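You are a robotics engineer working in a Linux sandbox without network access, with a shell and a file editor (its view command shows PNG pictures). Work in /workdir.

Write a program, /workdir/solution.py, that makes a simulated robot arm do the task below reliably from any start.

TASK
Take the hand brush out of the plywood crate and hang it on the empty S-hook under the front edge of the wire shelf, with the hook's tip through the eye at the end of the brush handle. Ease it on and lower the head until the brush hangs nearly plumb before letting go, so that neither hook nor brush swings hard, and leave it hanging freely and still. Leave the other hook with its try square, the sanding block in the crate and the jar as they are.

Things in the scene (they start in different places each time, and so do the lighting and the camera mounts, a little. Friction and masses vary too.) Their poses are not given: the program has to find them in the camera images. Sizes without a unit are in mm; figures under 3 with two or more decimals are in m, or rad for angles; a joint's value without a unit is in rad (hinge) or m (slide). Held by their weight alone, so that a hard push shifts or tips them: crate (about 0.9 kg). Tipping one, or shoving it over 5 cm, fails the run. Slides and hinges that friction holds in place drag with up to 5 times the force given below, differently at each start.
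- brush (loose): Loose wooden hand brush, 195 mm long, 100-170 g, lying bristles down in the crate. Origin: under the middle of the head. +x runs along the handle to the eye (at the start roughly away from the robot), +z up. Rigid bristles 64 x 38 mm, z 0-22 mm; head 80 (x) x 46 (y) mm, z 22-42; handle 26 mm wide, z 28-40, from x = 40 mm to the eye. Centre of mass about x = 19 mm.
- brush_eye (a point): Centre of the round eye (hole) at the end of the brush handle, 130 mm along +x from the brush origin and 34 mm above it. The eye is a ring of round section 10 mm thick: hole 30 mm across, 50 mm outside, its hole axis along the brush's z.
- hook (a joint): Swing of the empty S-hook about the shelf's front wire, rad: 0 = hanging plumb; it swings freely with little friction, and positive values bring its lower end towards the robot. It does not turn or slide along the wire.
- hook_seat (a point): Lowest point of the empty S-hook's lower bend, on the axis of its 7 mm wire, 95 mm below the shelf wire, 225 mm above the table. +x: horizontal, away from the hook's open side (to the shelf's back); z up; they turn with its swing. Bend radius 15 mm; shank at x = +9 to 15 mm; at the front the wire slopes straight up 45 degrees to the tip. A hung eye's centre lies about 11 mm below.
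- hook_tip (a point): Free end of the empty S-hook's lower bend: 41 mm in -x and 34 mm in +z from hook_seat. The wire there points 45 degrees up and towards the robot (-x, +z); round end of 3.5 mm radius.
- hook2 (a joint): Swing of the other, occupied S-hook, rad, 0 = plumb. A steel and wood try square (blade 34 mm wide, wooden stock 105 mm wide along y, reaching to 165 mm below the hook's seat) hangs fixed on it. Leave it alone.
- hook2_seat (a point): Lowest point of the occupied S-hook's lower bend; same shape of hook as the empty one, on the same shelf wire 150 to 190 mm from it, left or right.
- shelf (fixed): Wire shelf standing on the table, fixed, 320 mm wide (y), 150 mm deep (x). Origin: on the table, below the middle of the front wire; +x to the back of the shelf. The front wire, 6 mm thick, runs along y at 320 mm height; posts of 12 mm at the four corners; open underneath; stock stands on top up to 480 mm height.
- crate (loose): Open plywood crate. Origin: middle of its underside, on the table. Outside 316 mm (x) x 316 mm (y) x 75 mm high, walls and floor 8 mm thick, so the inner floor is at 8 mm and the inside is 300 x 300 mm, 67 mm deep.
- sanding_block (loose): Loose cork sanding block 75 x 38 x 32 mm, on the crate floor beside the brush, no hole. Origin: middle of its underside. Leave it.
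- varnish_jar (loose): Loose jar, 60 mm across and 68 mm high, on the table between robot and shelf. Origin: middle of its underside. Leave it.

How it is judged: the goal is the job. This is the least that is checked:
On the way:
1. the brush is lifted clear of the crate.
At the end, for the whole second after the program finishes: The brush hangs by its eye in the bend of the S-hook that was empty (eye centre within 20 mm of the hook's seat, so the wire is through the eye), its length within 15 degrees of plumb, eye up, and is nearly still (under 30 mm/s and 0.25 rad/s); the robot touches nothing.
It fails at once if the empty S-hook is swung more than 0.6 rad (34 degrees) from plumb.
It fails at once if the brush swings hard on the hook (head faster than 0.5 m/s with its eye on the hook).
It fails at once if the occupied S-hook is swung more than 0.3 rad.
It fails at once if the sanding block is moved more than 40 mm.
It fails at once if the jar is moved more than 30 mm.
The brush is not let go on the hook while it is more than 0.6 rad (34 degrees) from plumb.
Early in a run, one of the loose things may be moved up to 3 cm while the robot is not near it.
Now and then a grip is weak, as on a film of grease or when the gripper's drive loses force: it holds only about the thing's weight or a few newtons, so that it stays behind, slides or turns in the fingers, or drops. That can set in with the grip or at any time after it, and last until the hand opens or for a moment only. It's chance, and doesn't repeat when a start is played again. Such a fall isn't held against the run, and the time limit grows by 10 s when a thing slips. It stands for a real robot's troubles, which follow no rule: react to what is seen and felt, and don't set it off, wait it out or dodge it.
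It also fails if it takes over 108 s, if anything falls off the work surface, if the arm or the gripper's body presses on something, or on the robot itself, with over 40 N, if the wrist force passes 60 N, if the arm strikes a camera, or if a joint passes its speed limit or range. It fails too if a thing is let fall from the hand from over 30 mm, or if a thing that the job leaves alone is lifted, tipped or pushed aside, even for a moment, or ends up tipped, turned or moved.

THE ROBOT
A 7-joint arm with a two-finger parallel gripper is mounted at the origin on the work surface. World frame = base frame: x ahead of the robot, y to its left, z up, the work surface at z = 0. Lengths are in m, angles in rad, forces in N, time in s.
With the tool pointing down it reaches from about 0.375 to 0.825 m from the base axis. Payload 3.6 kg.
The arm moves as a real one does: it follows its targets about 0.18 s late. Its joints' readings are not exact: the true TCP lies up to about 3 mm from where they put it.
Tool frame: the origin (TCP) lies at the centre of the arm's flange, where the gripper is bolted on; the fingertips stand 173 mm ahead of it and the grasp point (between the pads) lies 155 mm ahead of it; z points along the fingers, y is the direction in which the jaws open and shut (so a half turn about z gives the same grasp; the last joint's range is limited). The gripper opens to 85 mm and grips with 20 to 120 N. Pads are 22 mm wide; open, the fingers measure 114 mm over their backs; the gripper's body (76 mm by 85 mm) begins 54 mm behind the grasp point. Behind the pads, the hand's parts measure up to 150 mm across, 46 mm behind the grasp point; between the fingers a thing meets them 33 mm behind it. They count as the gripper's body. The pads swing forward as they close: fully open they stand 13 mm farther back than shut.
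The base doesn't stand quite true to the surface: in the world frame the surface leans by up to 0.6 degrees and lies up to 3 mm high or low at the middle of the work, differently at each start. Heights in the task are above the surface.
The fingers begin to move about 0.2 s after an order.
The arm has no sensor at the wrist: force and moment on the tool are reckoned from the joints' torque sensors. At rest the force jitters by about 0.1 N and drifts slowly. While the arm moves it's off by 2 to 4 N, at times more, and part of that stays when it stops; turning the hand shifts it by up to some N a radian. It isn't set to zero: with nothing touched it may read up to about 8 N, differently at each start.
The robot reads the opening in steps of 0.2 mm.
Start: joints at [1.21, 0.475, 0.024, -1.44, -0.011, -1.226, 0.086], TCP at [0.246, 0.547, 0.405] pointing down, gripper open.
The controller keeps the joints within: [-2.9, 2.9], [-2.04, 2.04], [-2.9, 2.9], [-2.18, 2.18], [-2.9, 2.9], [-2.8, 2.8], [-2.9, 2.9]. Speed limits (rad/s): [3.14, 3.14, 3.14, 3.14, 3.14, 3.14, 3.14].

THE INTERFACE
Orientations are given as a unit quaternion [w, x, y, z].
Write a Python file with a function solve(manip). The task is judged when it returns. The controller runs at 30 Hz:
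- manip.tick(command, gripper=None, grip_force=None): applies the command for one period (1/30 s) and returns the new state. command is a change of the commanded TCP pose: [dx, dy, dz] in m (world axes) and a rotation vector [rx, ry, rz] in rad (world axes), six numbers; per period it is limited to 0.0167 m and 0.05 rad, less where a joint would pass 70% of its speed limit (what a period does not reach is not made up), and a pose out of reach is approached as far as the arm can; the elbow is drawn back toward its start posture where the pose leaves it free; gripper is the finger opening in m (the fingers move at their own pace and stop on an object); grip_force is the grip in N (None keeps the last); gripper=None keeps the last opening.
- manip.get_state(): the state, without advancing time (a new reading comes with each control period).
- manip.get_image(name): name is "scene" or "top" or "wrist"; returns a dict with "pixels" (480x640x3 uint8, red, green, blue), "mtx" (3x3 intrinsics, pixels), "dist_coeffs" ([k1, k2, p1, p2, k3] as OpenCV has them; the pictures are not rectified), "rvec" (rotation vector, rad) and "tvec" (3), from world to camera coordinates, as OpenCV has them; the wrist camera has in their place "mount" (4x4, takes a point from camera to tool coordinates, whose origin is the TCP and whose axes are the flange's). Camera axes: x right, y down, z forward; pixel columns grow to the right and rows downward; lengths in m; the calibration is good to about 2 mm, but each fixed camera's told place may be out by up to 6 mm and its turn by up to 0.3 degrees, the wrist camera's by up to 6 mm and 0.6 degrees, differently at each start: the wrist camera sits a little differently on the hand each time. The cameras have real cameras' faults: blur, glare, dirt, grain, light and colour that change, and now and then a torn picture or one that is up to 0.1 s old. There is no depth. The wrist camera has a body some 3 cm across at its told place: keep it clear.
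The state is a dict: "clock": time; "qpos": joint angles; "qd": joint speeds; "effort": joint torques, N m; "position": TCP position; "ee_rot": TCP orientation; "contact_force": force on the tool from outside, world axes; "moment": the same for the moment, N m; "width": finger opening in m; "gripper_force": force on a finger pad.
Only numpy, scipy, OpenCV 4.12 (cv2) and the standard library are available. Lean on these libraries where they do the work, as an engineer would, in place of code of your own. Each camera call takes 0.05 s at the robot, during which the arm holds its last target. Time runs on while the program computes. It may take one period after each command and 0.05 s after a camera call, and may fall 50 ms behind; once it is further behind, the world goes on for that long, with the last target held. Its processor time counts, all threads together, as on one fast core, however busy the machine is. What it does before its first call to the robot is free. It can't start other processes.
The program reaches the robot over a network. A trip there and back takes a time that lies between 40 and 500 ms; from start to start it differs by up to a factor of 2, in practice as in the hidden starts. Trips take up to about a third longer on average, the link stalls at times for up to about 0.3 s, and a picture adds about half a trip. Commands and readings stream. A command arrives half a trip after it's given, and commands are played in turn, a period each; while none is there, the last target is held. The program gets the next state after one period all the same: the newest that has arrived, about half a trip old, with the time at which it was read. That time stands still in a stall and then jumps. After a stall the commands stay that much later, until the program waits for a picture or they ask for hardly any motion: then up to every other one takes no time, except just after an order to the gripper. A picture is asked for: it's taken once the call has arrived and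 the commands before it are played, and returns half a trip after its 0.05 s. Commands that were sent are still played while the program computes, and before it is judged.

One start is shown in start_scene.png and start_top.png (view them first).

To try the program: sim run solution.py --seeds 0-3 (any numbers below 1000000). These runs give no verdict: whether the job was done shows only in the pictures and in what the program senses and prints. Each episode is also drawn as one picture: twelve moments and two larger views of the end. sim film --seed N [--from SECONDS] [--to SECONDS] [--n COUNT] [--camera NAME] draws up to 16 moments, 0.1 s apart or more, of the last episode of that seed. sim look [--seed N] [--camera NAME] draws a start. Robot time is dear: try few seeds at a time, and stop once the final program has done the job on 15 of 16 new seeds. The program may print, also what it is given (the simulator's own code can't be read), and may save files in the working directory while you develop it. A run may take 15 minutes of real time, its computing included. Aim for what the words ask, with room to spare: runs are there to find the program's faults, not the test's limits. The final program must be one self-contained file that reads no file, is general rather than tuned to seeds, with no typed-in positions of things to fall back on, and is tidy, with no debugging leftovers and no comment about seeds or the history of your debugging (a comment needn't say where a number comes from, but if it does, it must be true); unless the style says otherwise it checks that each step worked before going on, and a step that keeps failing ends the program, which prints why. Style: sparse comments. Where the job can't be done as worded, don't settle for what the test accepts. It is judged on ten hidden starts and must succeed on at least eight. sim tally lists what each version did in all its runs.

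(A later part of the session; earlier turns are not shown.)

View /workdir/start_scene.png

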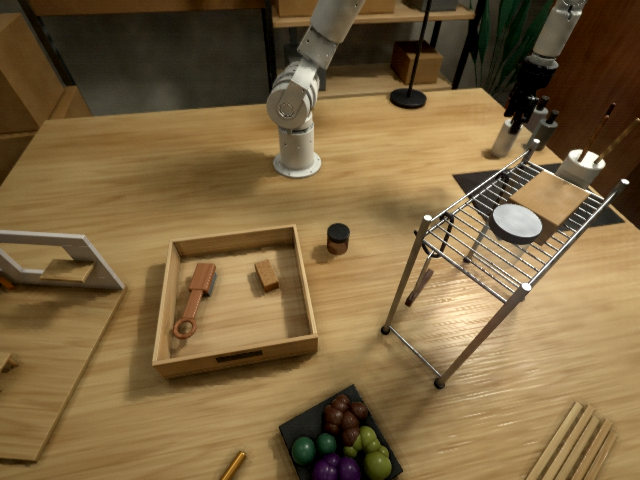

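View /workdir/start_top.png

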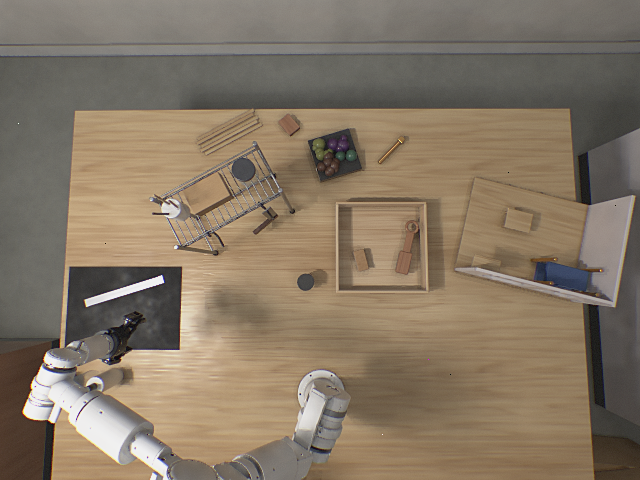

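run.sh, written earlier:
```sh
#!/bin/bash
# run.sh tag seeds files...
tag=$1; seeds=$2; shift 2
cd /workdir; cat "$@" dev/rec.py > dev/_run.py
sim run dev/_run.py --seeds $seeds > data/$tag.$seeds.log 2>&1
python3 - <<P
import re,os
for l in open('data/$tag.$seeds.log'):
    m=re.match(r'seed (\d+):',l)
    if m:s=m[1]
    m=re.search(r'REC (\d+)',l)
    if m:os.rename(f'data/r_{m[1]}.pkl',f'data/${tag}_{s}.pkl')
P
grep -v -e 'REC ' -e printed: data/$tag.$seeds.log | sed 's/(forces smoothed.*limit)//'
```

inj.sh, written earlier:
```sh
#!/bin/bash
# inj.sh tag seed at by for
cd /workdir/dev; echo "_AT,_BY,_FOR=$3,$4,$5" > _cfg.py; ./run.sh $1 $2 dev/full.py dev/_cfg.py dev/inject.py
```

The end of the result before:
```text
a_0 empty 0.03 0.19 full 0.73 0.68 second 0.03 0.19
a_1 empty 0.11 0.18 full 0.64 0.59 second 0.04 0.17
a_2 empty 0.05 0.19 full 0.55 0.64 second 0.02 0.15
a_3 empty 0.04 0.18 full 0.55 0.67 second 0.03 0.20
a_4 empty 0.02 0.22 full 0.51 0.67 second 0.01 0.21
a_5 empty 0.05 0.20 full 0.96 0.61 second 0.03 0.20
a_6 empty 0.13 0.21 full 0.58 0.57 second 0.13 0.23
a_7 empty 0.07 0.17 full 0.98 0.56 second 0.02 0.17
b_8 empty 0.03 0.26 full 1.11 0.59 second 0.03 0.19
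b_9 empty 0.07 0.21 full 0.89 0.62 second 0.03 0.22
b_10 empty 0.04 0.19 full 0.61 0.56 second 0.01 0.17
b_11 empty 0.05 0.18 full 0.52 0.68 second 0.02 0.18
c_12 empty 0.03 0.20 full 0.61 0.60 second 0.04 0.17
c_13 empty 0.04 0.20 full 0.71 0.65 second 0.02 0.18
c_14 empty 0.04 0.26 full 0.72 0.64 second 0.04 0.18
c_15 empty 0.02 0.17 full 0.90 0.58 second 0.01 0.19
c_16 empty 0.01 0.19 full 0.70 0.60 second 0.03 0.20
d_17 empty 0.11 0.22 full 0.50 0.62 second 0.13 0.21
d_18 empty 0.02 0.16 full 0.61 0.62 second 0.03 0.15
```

```bash
cd /workdir/dev; python3 - <<'E'
from ed import ed
ed('p1_vision.py','return dark, outline','return dark + outline')
ed('p3_job.py','square_evidence([first, self.top], hook)','square_evidence(first, hook)','np.ptp(evidence) < .1','np.ptp(evidence) < .25','        self.top = views[1]\n','',
'or width < .02\n','or width == RING_GRIP\n','.037), .015, .2)','.037), RING_GRIP, .2)',
'''        if tool[2, 2] < -.7 and (width != .038 or held[2, 2] > .9) and (width != .015 or abs(held[2, 2]) > .99):''','''        square_on = {BRISTLE_GRIP: held[2, 2] > .9, RING_GRIP: abs(held[2, 2]) > .99}.get(width, True)
        if tool[2, 2] < -.7 and square_on:''',
'.033), .046,','.033), HEAD_GRIP,',
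'''    holds += [(shift(.015, 0, .008), .038, .02), (shift(.06''','''    holds += [(shift(.015, 0, .008), BRISTLE_GRIP, .02)]
    holds += [(shift(.06''',
'.038 if inverted(held) else .046','BRISTLE_GRIP if inverted(held) else HEAD_GRIP',
'SPARE_OPENING = .018\n','HEAD_GRIP, BRISTLE_GRIP, RING_GRIP = .046, .037, .015\nSPARE_OPENING = .018\n')
E
cat p1_vision.py p2_arm.py p3_job.py log.py > full.py
cat > wall.py <<'E'


def solve(manip):
    job = Job(manip); w=job.world
    job.attempt(job.survey_table, 4); job.attempt(job.survey_hooks, 3)
    b=job.locate(); held,width=plain_grasps(b)[0]
    job.take(b,held,width,b@inv(held)@shift(z=-.11))
    s=np.sign((inv(w.crate)@b)[1,3]); a=job.arm
    t=w.crate@shift(-.05,s*.10,w.crate_floor+.003)@inv(held)
    a.move(shift(z=.01)@t,t,speed=.1);a.let_go(.3);a.move(shift(z=.08)@t);a.grip(0)
    p=lambda y,z:w.crate@shift(-.03,s*y,z)@DOWN@shift(z=-.173)
    a.move(p(.035,.11),p(.035,.02));a.move(p(.091,.02),speed=.05);a.move(p(.07,.02),p(.07,.12));a.grip(.085)
    job.near=apply(w.crate,(0,s*.12,0));job.say('set up')
    job.attempt(job.hang, 6)
E
F='grep -v -e ^....end -e ^....table -e ^....block -e ^1.run'
./inj.sh e 17 4.6 .008 .4 | $F; ./run.sh e 19 dev/full.py dev/wall.py | $F
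```

```text
seed 17: ran (92.94 s, 3.2 s of it while the program computed)
  peaks : {'wrist_N': 12.22, 'joint_speed': 0.55}
    hook [-1.5 77.6 229.5 10.2 0.7 0.5] 0.80 1.09 0.37
    upright [489.5 -147.4 6.6 -11.0 0.3 0.1] 0.80 0.90
    things [-59.5 67.6 6.6 -11.0 0.3 0.1] 0.63 [424.5 58.9 0.0 0.0 0.0 0.0] 0.89
    direct 19.64
    near [489.4 -146.3 9.7 -10.9 0.5 -0.0] 0.73
    track 22.21 [-22.5 -0.4 43.6 0.2 47.5 -0.6] 0.69 44.14 81.34 -1.31
    INJECT 23.9917
     24.8 s: the grip gave way
     25.5 s: the brush slipped out of the fingers
    fallen [510.2 17.8 3.1 33.3 0.2 0.6] 0.55 0.76
    things [-40.5 233.7 3.1 33.3 0.2 0.6] 0.65 [424.5 58.9 0.0 0.0 0.0 0.0] 0.87
    direct -47.50
     33.9 s: moving the brush to where it can be gripped for hanging
    near [512.6 16.4 0.4 33.5 0.2 0.5] 0.63
    track 42.02 [20.7 -0.3 50.0 0.6 -15.2 0.2] 0.59 45.92 3.88 -1.99
     42.7 s: the grip is weak; gripping again
    track 46.36 [20.2 -0.1 38.9 0.5 -14.5 0.3] 0.66 44.50 82.04 -1.99
    same 51.07 0.76 -1.91
    lay 0 [623.7 -165.8 43.6 -0.0 0.0 -0.0] [493.7 -165.8 9.6 -0.0 0.0 -0.0]
    upright [492.1 -164.6 6.0 0.9 0.3 0.1] 0.78 0.90
    things [-57.6 52.2 6.0 0.9 0.3 0.1] 0.63 [424.5 58.9 0.0 0.0 0.0 0.0] 0.87
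    direct 29.84
    near [490.4 -164.9 7.3 0.7 0.5 0.0] 0.68
    track 67.05 [-24.4 -0.2 41.4 -0.1 47.8 -0.8] 0.65 44.50 81.37 -1.32
    same 72.18 0.67 -2.04
    same 77.44 0.68 -2.14
    seat 82 [0.9 -0.6 8.4] [3.8 6.7 8.3 8.9 9.0 11.2 10.6 10.2 10.3]
     91.3 s: the brush hangs still on the hook
seed 17 drawn, picture: /workdir/pics/film_37_17.png
seed 19: ran (103.97 s, 1.67 s of it while the program computed)
  peaks : {'wrist_N': 21.09, 'joint_speed': 0.25}
    hook [0.6 85.7 228.4 10.5 0.4 0.8] 0.82 1.35 0.24
    upright [464.3 -293.3 4.9 -16.4 0.1 0.0] 0.82 0.90
    things [-63.7 -69.3 4.9 -16.4 0.1 0.0] 0.68 [405.9 64.9 0.0 0.0 0.0 0.0] 0.86
    near [462.5 -294.0 4.8 -16.6 -0.0 -0.0] 0.79
    track 22.49 [20.7 0.0 39.1 0.1 0.2 0.2] 0.72 44.50 82.06 -1.73
     29.1 s: set up
    upright [477.8 -345.5 3.9 -0.2 0.0 -0.0] 0.79 0.90
    things [-49.0 -123.6 3.9 -0.2 0.0 -0.0] 0.68 [405.9 64.9 0.0 0.0 0.0 0.0] 0.86
    direct -8.23
     32.8 s: moving the brush to where it can be gripped for hanging
    near [474.8 -346.4 2.7 -0.3 0.0 -0.0] 0.75
     43.9 s: the grip on the brush did not hold
    upright [477.5 -343.7 5.3 -0.8 0.1 -0.1] 0.75 0.91
    things [-50.6 -121.2 5.3 -0.8 0.1 -0.1] 0.68 [405.9 64.9 0.0 0.0 0.0 0.0] 0.86
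    direct -6.90
     47.6 s: moving the brush to where it can be gripped for hanging
    near [473.5 -344.1 3.4 -0.8 0.1 -0.1] 0.76
    track 60.21 [131.3 19.2 42.7 0.0 1.0 -0.2] 0.67 9.61 71.29 -1.45
    lay 0 [599.9 -246.1 41.9 -0.8 0.0 0.0] [469.4 -243.1 5.9 -0.8 -1.0 0.2]
    upright [472.9 -243.1 4.7 -0.6 0.1 -0.0] 0.82 0.92
    things [-53.3 -18.9 4.7 -0.6 0.1 -0.0] 0.67 [396.9 67.9 0.0 0.0 0.0 0.0] 0.86
    direct 25.18
    near [470.3 -241.8 5.3 -1.0 -0.0 0.0] 0.70
    track 76.23 [-9.9 0.2 41.1 -0.2 42.3 -0.4] 0.71 44.50 81.35 -1.34
    same 81.83 0.72 -2.06
    same 87.12 0.70 -2.09
    seat 108 [1.7 -0.2 8.3] [5.0 7.6 7.2 6.9 7.6 10.3 10.8 10.1 10.1]
    102.3 s: the brush hangs still on the hook
seed 19 drawn, picture: /workdir/pics/film_38_19.png
```

```bash
cd /workdir/dev; python3 - <<'E'
from v import *
tr('e_19',(41,43),k=6)
from ed import ed
ed('p3_job.py','.046, .037, .015','.046, .037, .011','(-.0202, .0202)','(-.0185, .0185)')
E
cat p1_vision.py p2_arm.py p3_job.py log.py > full.py
cat > side.py <<'E'


def solve(manip):
    job = Job(manip); w=job.world
    job.attempt(job.survey_table, 4); job.attempt(job.survey_hooks, 3)
    b=job.locate(); held,width=plain_grasps(b)[0]
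    s=np.sign((inv(w.crate)@b)[1,3]); a=job.arm; job.held=held
    a.grip(.064);a.move(shift(z=.08)@b@inv(held),b@inv(held));a.wait(.3);a.close()
    t=w.crate@shift(0,s*.08,0)@lie(0,-s*68,.045)@inv(held)
    a.move(shift(z=.06)@a.target,t);a.wait(.3);a.grip(.085);a.wait(.4);a.move(t@shift(z=-.08),shift(z=.08)@t@shift(z=-.08))
    job.near=apply(w.crate,(0,s*.07,0));job.fallen=True;job.say('set up')
    job.attempt(job.hang, 6)
E
F='grep -v -e ^....end -e ^....table -e ^....block -e ^1.run'
./run.sh e 20 dev/full.py dev/side.py | $F
```

```text
e_19
41.075 None [ 605.5 -327.2   46.4   -0.3   -0.1   -0. ] [ 0.7 -2.2  3.1] 32.9 0
41.2667 None [ 605.5 -327.2   46.3   -0.3   -0.1   -0. ] [ 0.4 -1.8  3.5] 32.9 0
41.475 None [ 605.4 -327.1   46.1   -0.3   -0.1   -0. ] [ 0.7 -2.5  1.9] 24.6 0
41.675 None [ 605.4 -327.1   46.    -0.5   -0.    -0. ] [ 0.1 -2.2  3.8] 9.4 78
41.875 None [ 605.4 -327.    46.    -0.4   -0.    -0. ] [ 0.3 -2.   3.5] 9.4 78
42.0667 None [ 605.4 -327.    46.1   -0.3   -0.    -0. ] [ 0.3 -1.4  2.9] 9.4 78
42.275 None [ 605.3 -326.9   46.1   -0.3   -0.    -0. ] [ 0.5 -1.2  3.2] 9.4 79
42.475 None [ 605.2 -327.2   46.    -0.3   -0.    -0. ] [ 0.8 -1.3  2.6] 21.5 0
42.675 None [ 604.8 -326.6   45.9   -0.2    0.     0. ] [-0.3 -2.4  4.7] 32.9 0
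42.8667 None [ 605.  -326.8   45.9   -0.3    0.     0. ] [-0.7 -2.1  4.9] 32.9 0
seed 20: stopped at 19.07 s: the arm or the gripper's body pressed on something with over 40 N (gripper body on crate_c4) (19.07 s, 0.82 s of it while the program computed)
  peaks : {'wrist_N': 42.48, 'joint_speed': 0.4}
    hook [0.4 81.0 222.6 11.8 1.2 -0.0] 0.83 1.39 0.24
    upright [434.3 -204.9 9.6 2.8 0.2 -0.0] 0.79 0.92
    things [-68.8 76.8 9.6 -0.2 0.2 -0.0] 0.65 [415.3 62.9 0.0 0.0 0.0 0.0] 0.87
seed 20 drawn, picture: /workdir/pics/film_39_20.png
```

```bash
cd /workdir/dev; sed -i 's/lie(0,-s\*68,.045)/lie(0,s*66,.04)/' side.py
F='grep -v -e ^....end -e ^....table -e ^....block -e ^1.run'
./run.sh e 20 dev/full.py dev/side.py | $F
```

```text
seed 20: ran (81.4 s, 3.11 s of it while the program computed)
  peaks : {'wrist_N': 25.61, 'joint_speed': 0.34}
    hook [0.2 80.9 222.9 11.9 1.2 0.0] 0.83 1.38 0.25
    upright [434.3 -204.9 9.5 2.8 0.2 -0.1] 0.79 0.92
    things [-68.8 76.8 9.5 -0.2 0.2 -0.1] 0.65 [415.3 62.9 0.0 0.0 0.0 0.0] 0.87
     20.9 s: set up
    fallen [439.0 -150.6 14.8 -4.8 -0.9 11.5] 0.64 0.87
    things [-63.6 130.3 14.8 -7.8 -0.9 11.5] 0.66 [415.3 62.9 0.0 0.0 0.0 0.0] 0.86
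    direct -8.19
     29.6 s: moving the brush to where it can be gripped for hanging
    near [439.2 -154.3 8.0 -5.6 -0.7 11.5] 0.72
    track 37.75 [59.9 -0.7 38.4 0.2 -0.8 0.2] 0.62 24.56 78.37 -1.80
    same 40.36 0.77 -1.69
    lay 0 [575.7 -240.2 46.5 4.2 0.0 0.0] [446.1 -249.7 12.5 4.2 0.0 0.0]
    upright [446.4 -252.8 7.4 8.7 0.2 0.1] 0.79 0.92
    things [-58.9 27.8 7.4 5.7 0.2 0.1] 0.64 [415.3 62.9 0.0 0.0 0.0 0.0] 0.86
    direct 19.63
    near [446.0 -254.3 9.3 8.3 0.2 0.1] 0.64
    track 56.67 [-31.3 -1.1 41.1 1.6 51.4 0.3] 0.54 44.50 81.27 -1.41
    same 62.43 0.50 -2.06
    same 67.56 0.55 -2.14
    seat 37 [0.9 -0.6 12.2] [4.0 8.1 8.8 8.9 7.4 9.8 8.8 7.5 8.0]
     79.8 s: the brush hangs still on the hook
seed 20 drawn, picture: /workdir/pics/film_40_20.png
```

```bash
cd /workdir/dev; python3 - <<'E'
from ed import ed
ed('p3_job.py','(.030, .017, 72), (.012, .0145, 78)','(.030, .018, 72), (.012, .016, 78)','.0005, .0135,','.0005, .015,')
ed('side.py','t=w.crate@shift(0,s*.08,0)@lie(0,s*66,.04)@inv(held)','t=w.shelf@shift(-.14,.08,0)@lie(0,-84,.052)@inv(held)',
'a.move(shift(z=.06)@a.target,t)','a.move(shift(z=.13)@a.target,w.shelf@shift(-.19,-.1,.33)@DOWN,shift(z=.04)@t,t)','a.wait(.4);a.move(t@','a.wait(.6);a.move(t@',
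'apply(w.crate,(0,s*.07,0))','apply(w.shelf,(-.14,.08,0))')
E
cat p1_vision.py p2_arm.py p3_job.py log.py > full.py
F='grep -v -e ^....end -e ^....table -e ^....block -e ^1.run'
./run.sh e 21 dev/full.py dev/side.py | $F
```

```text
seed 21: ran (77.31 s, 16.93 s of it while the program computed)
  peaks : {'wrist_N': 22.04, 'joint_speed': 0.44}
    hook [-2.6 92.2 226.0 12.5 1.5 -0.1] 0.84 1.71 0.26
    upright [460.4 -285.0 8.9 -4.7 0.3 0.0] 0.79 0.91
    things [-45.7 -75.5 8.9 -1.7 0.3 0.0] 0.68 [394.5 91.3 0.0 0.0 0.0 0.0] 0.79
     21.3 s: set up
    fallen [603.5 281.6 59.5 -65.3 -8.5 90.7] 0.43 0.35
    things [66.4 496.7 59.5 -62.3 -8.5 90.7] 0.68 [403.5 88.3 0.0 0.0 0.0 0.0] 0.73
    direct -55.07
     30.0 s: the brush lies where the hand cannot get at it
    fallen [662.7 121.2 134.2 105.6 38.1 -95.7] 0.41 0.37
     37.2 s: cannot make out the brush
    fallen [173.2 671.3 -2.2 -89.2 -8.5 88.5] 0.34 0.56
     46.7 s: cannot make out the brush
    fallen [173.9 669.4 -4.9 -89.3 -5.8 84.6] 0.36 0.52
     55.9 s: cannot make out the brush
    fallen [182.8 663.2 15.6 -91.3 -4.7 89.3] 0.34 0.23
     65.2 s: cannot make out the brush
    fallen [173.3 677.7 -5.1 -88.9 -7.0 86.8] 0.36 0.56
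     74.5 s: cannot make out the brush
    Traceback (most recent call last):
      File "/workdir/dev/_run.py", line 1210, in solve
        try: _solve(r)
             ~~~~~~^^^
      File "/workdir/dev/_run.py", line 1196, in solve
        job.attempt(job.hang, 6)
        ~~~~~~~~~~~^^^^^^^^^^^^^
      File "/workdir/dev/_run.py", line 1166, in attempt
        raise Failure(f"after {tries} tries, {reason}")
    program.Failure: after 6 tries, cannot make out the brush
    
seed 21 drawn, picture: /workdir/pics/film_41_21.png
```

```bash
cd /workdir/dev; python3 - <<'E'
from v import *
I=tr('e_21');tile(I[7:16],3,'a.png')
E
```

View /workdir/pics/a.png

```text
e_21
```

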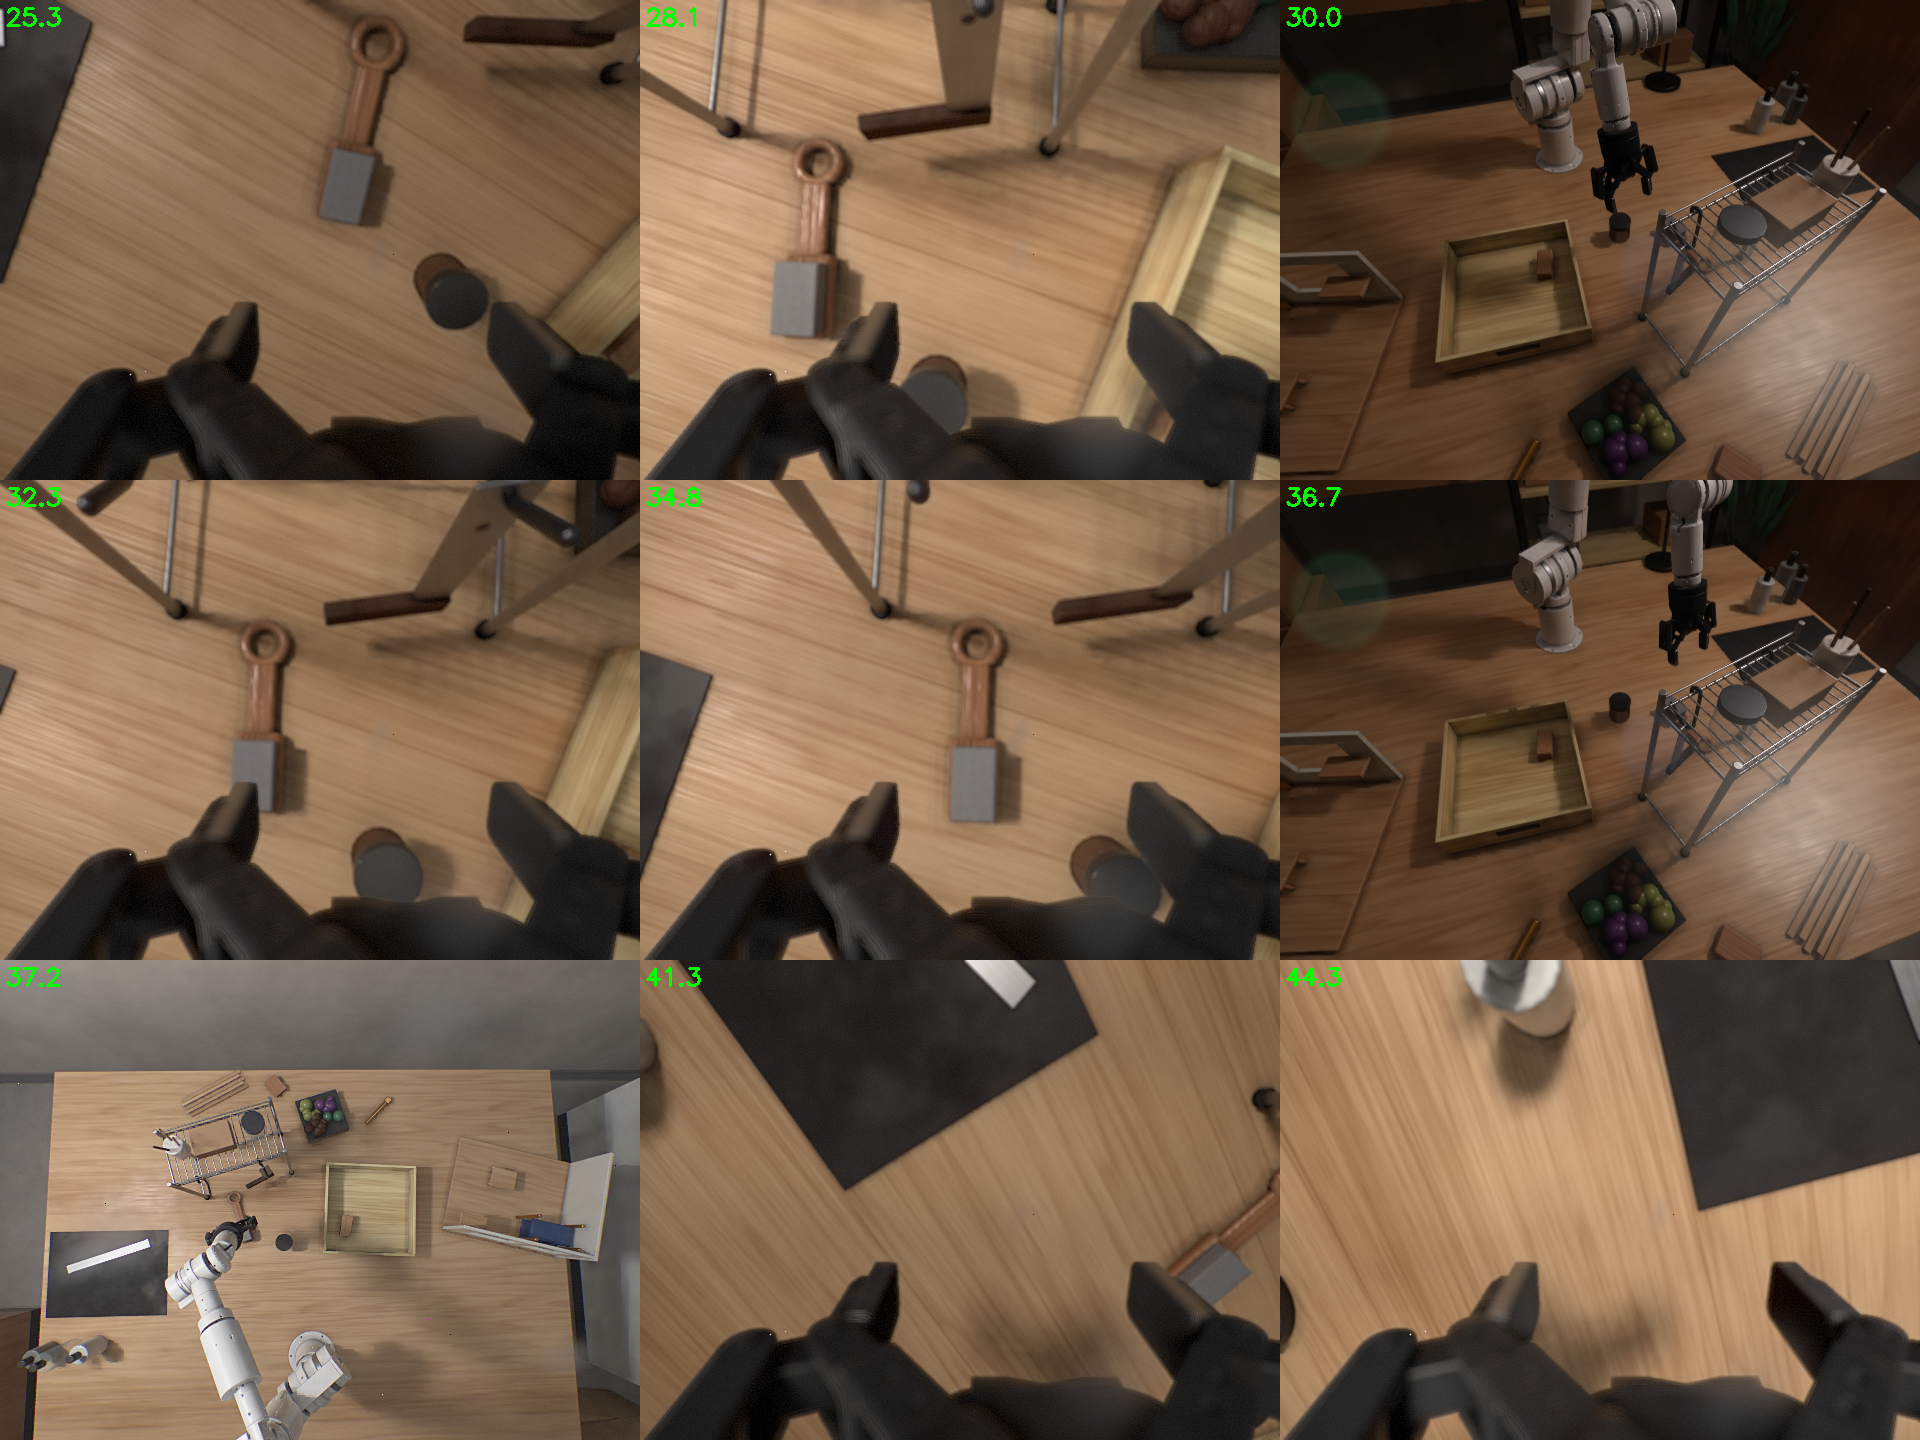

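```bash
cd /workdir/dev; python3 - <<'E'
from ed import ed
ed('p1_vision.py','''BRUSH = Shape(WOODEN_PARTS + [box(*BRISTLES, .0005)],''','''TUFT = Shape([box(*BRISTLES, .0005)])
BRUSH = Shape(WOODEN_PARTS + [box(*BRISTLES, .0005)],''',
'''    p, n = WOOD.silhouette(apply(inv(lying), (.1, .1, 10)))
''','''    above = apply(inv(lying), (.1, .1, 10))
    p, n = WOOD.silhouette(above)
    if lying[2, 2] < .5:  # the bristles show, less red than what is around them
        shown = (p[:, 0] > HEAD[1][0]) | (lying[2, 2] > -.5)
        tuft, outward = TUFT.silhouette(above)
        p, n = np.vstack([p[shown], tuft]), np.vstack([n[shown], -outward])
''',
'''def calibrate_mount''','''def fit_fallen(views, guesses):
    sigma = (.007, .007, .007, .15, .1, .1)
    fits = sorted((fit_pose(BRUSH, views, T, sigma, MIDDLE) for T in guesses), key=lambda f: -f[1])
    brush, quality = most_likely([fit_pose(BRUSH, views, T, sigma, MIDDLE) for T, _ in fits[:8]], views)
    if abs(brush[2, 2]) > np.cos(8 * DEG):
        level = pose(apply(brush, MIDDLE)) @ yawed(heading(brush)) @ rolled(np.pi * (brush[2, 2] < 0))
        fit = fit_pose(BRUSH, views, level @ pose(-MIDDLE), (.004, .004, .004, .01, .01, .03), MIDDLE)
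        if fit[1] > quality - .05:
            return fit
    return brush, quality


def calibrate_mount''',
'''def colour_match''','''def guess_brush(view, lies, area):
    """Rough poses, one for each way of lying, the best first."""
    return [T for T, _ in sorted((spot_brush([view], lying, area) for lying in lies), key=lambda g: -g[1])]


def colour_match''')
s=open('p3_job.py').read()
def rep(a,b,new):
    global s
    i=s.index(a);j=s.index(b,i);s=s[:i]+new+s[j:]
rep('    def find_fallen_brush','    def update_loose','''    def find_fallen_brush(self):
        arm, world = self.arm, self.world
        self.travel(world.view_of(self.near, .40))
        first = arm.look_at_rest()
        guesses = guess_brush(first, LIES[:8], around(self.near, .18))[:4]
        self.near = apply(guesses[0], MIDDLE)
        self.travel(world.view_of(self.near, .38, -.08 if first.tool[1, 3] > self.near[1] else .08))
        second = arm.look_at_rest()
        brush, quality = fit_fallen([first, second], guesses + guess_brush(second, LIES, around(self.near, .09))[:10])
        log("fallen", brush, quality, colour_match(second, brush))
        return brush if quality > .42 and max(colour_match(v, brush) for v in (first, second)) > .38 else None, second

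''')
rep('            views = [self.arm.look("scene"), self.arm.look("top")]\n            guess','            raise Retry("cannot make out the brush")','''            views, area = [self.arm.look("scene"), self.arm.look("top")], around(self.world.jar[:2, 3] * 1.3, .42)
            guess, _ = max((spot_brush(views, lying, np.clip(area, *WORKSPACE)) for lying in LIES[:8]),
                           key=lambda g: g[1])
            self.near = apply(guess, MIDDLE)
''')
s=s.replace('''            views, area = [self.arm.look("scene"), self.arm.look("top")], around(self.world.jar[:2, 3] * 1.3, .42)
            guess, _ = max((spot_brush(views, lying, np.clip(area, *WORKSPACE)) for lying in LIES[:8]),
                           key=lambda g: g[1])
            self.near = apply(guess, MIDDLE)
''','''            views = [self.arm.look("scene"), self.arm.look("top")]
            area = np.clip(around((self.world.shelf + self.world.crate)[:2, 3] / 2, .42), *WORKSPACE)
            self.near = apply(guess_brush(views, LIES[:8], area)[0], MIDDLE)
''').replace('guess_brush(first,','guess_brush([first],').replace('''        brush, quality = fit_fallen([first, second], guesses + guess_brush(second, LIES, around(self.near, .09))[:10])''','''        guesses += guess_brush([second], LIES, around(self.near, .09))[:10]
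        brush, quality = fit_fallen([first, second], guesses)''')
open('p3_job.py','w').write(s)
ed('p1_vision.py','def guess_brush(view,','def guess_brush(views,','spot_brush([view], lying, area)','spot_brush(views, lying, area)')
E
cat p1_vision.py p2_arm.py p3_job.py log.py > full.py
cat > t11.py <<'E'
from v import *
L=[]
for n,t in [('c_12',25),('c_13',32),('c_13',55),('c_16',27),('d_14',29),('d_17',26),('d_17',36),('d_17',71),('e_17',26),('e_20',22),('e_21',22),('e_21',31)]:
    d=rec(n);V=views(d);m=calibrate_mount(V[2])[0];V=views(d,m)
    a,b=[v for v,i in zip(V,d['im']) if i[2]['clock']>t and i[0]=='wrist'][:2]
    C=inv(a.T);r=C[:3,:3]@[0,-.2,1];near=C[:3,3]-r*C[2,3]/r[2];t0=time.time()
    sc=[spot_brush([a],l,around(near,.18)) for l in LIES[:8]];t0=time.time()
    g=guess_brush([a],LIES[:8],around(near,.18))[:4];near=apply(g[0],MIDDLE)
    B,q=fit_fallen([a,b],g+guess_brush([b],LIES,around(near,.09))[:10])
    log(n,B,q,colour_match(a,B),colour_match(b,B),norm(near-apply(B,MIDDLE))*1e3,max(s for _,s in sc),max([s for T,s in sc if norm(apply(T,MIDDLE)-near)>.09]+[0]),time.time()-t0);L.append(draw(b,BRUSH,B)[:380])
tile(L,3,'a.png')
E
python3 t11.py
```

View /workdir/pics/a.png

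```text
c_12 [499.1 -170.7 13.3 -0.9 -0.1 0.7] 0.69 0.90 0.89 9.56 0.82 0.42 1.63
c_13 [512.1 186.4 42.6 63.1 0.3 -180.0] 0.55 0.81 0.83 4.56 0.62 0.37 1.65
c_13 [468.0 -192.0 48.6 1.6 -0.0 -179.7] 0.59 0.86 0.87 3.10 0.76 0.42 1.61
c_16 [484.0 44.6 0.6 34.0 -0.3 -0.4] 0.69 0.91 0.89 3.10 0.78 0.48 1.64
d_14 [497.9 -244.8 9.8 -11.6 -0.4 0.6] 0.65 0.89 0.86 6.22 0.80 0.38 1.60
d_17 [553.7 -147.1 30.6 45.3 -1.7 89.4] 0.52 0.89 0.80 24.56 0.64 0.50 1.54
d_17 [553.6 -146.7 30.3 45.5 -0.1 91.2] 0.53 0.88 0.80 27.28 0.80 0 1.59
d_17 [482.2 -172.8 36.5 -53.0 -11.5 89.6] 0.54 0.82 0.79 10.21 0.65 0.40 1.63
e_17 [510.2 17.8 3.0 33.3 0.2 0.5] 0.55 0.56 0.76 2.58 0.60 0.39 1.65
e_20 [438.9 -150.6 14.8 -4.8 -0.9 11.6] 0.64 0.91 0.87 11.47 0.81 0.48 1.54
e_21 [438.2 235.8 39.8 17.5 0.7 -179.8] 0.45 0.78 0.75 7.60 0.73 0.47 1.55
e_21 [436.6 234.9 42.5 16.9 0.2 179.9] 0.42 0.80 0.76 4.10 0.55 0.45 1.60
```

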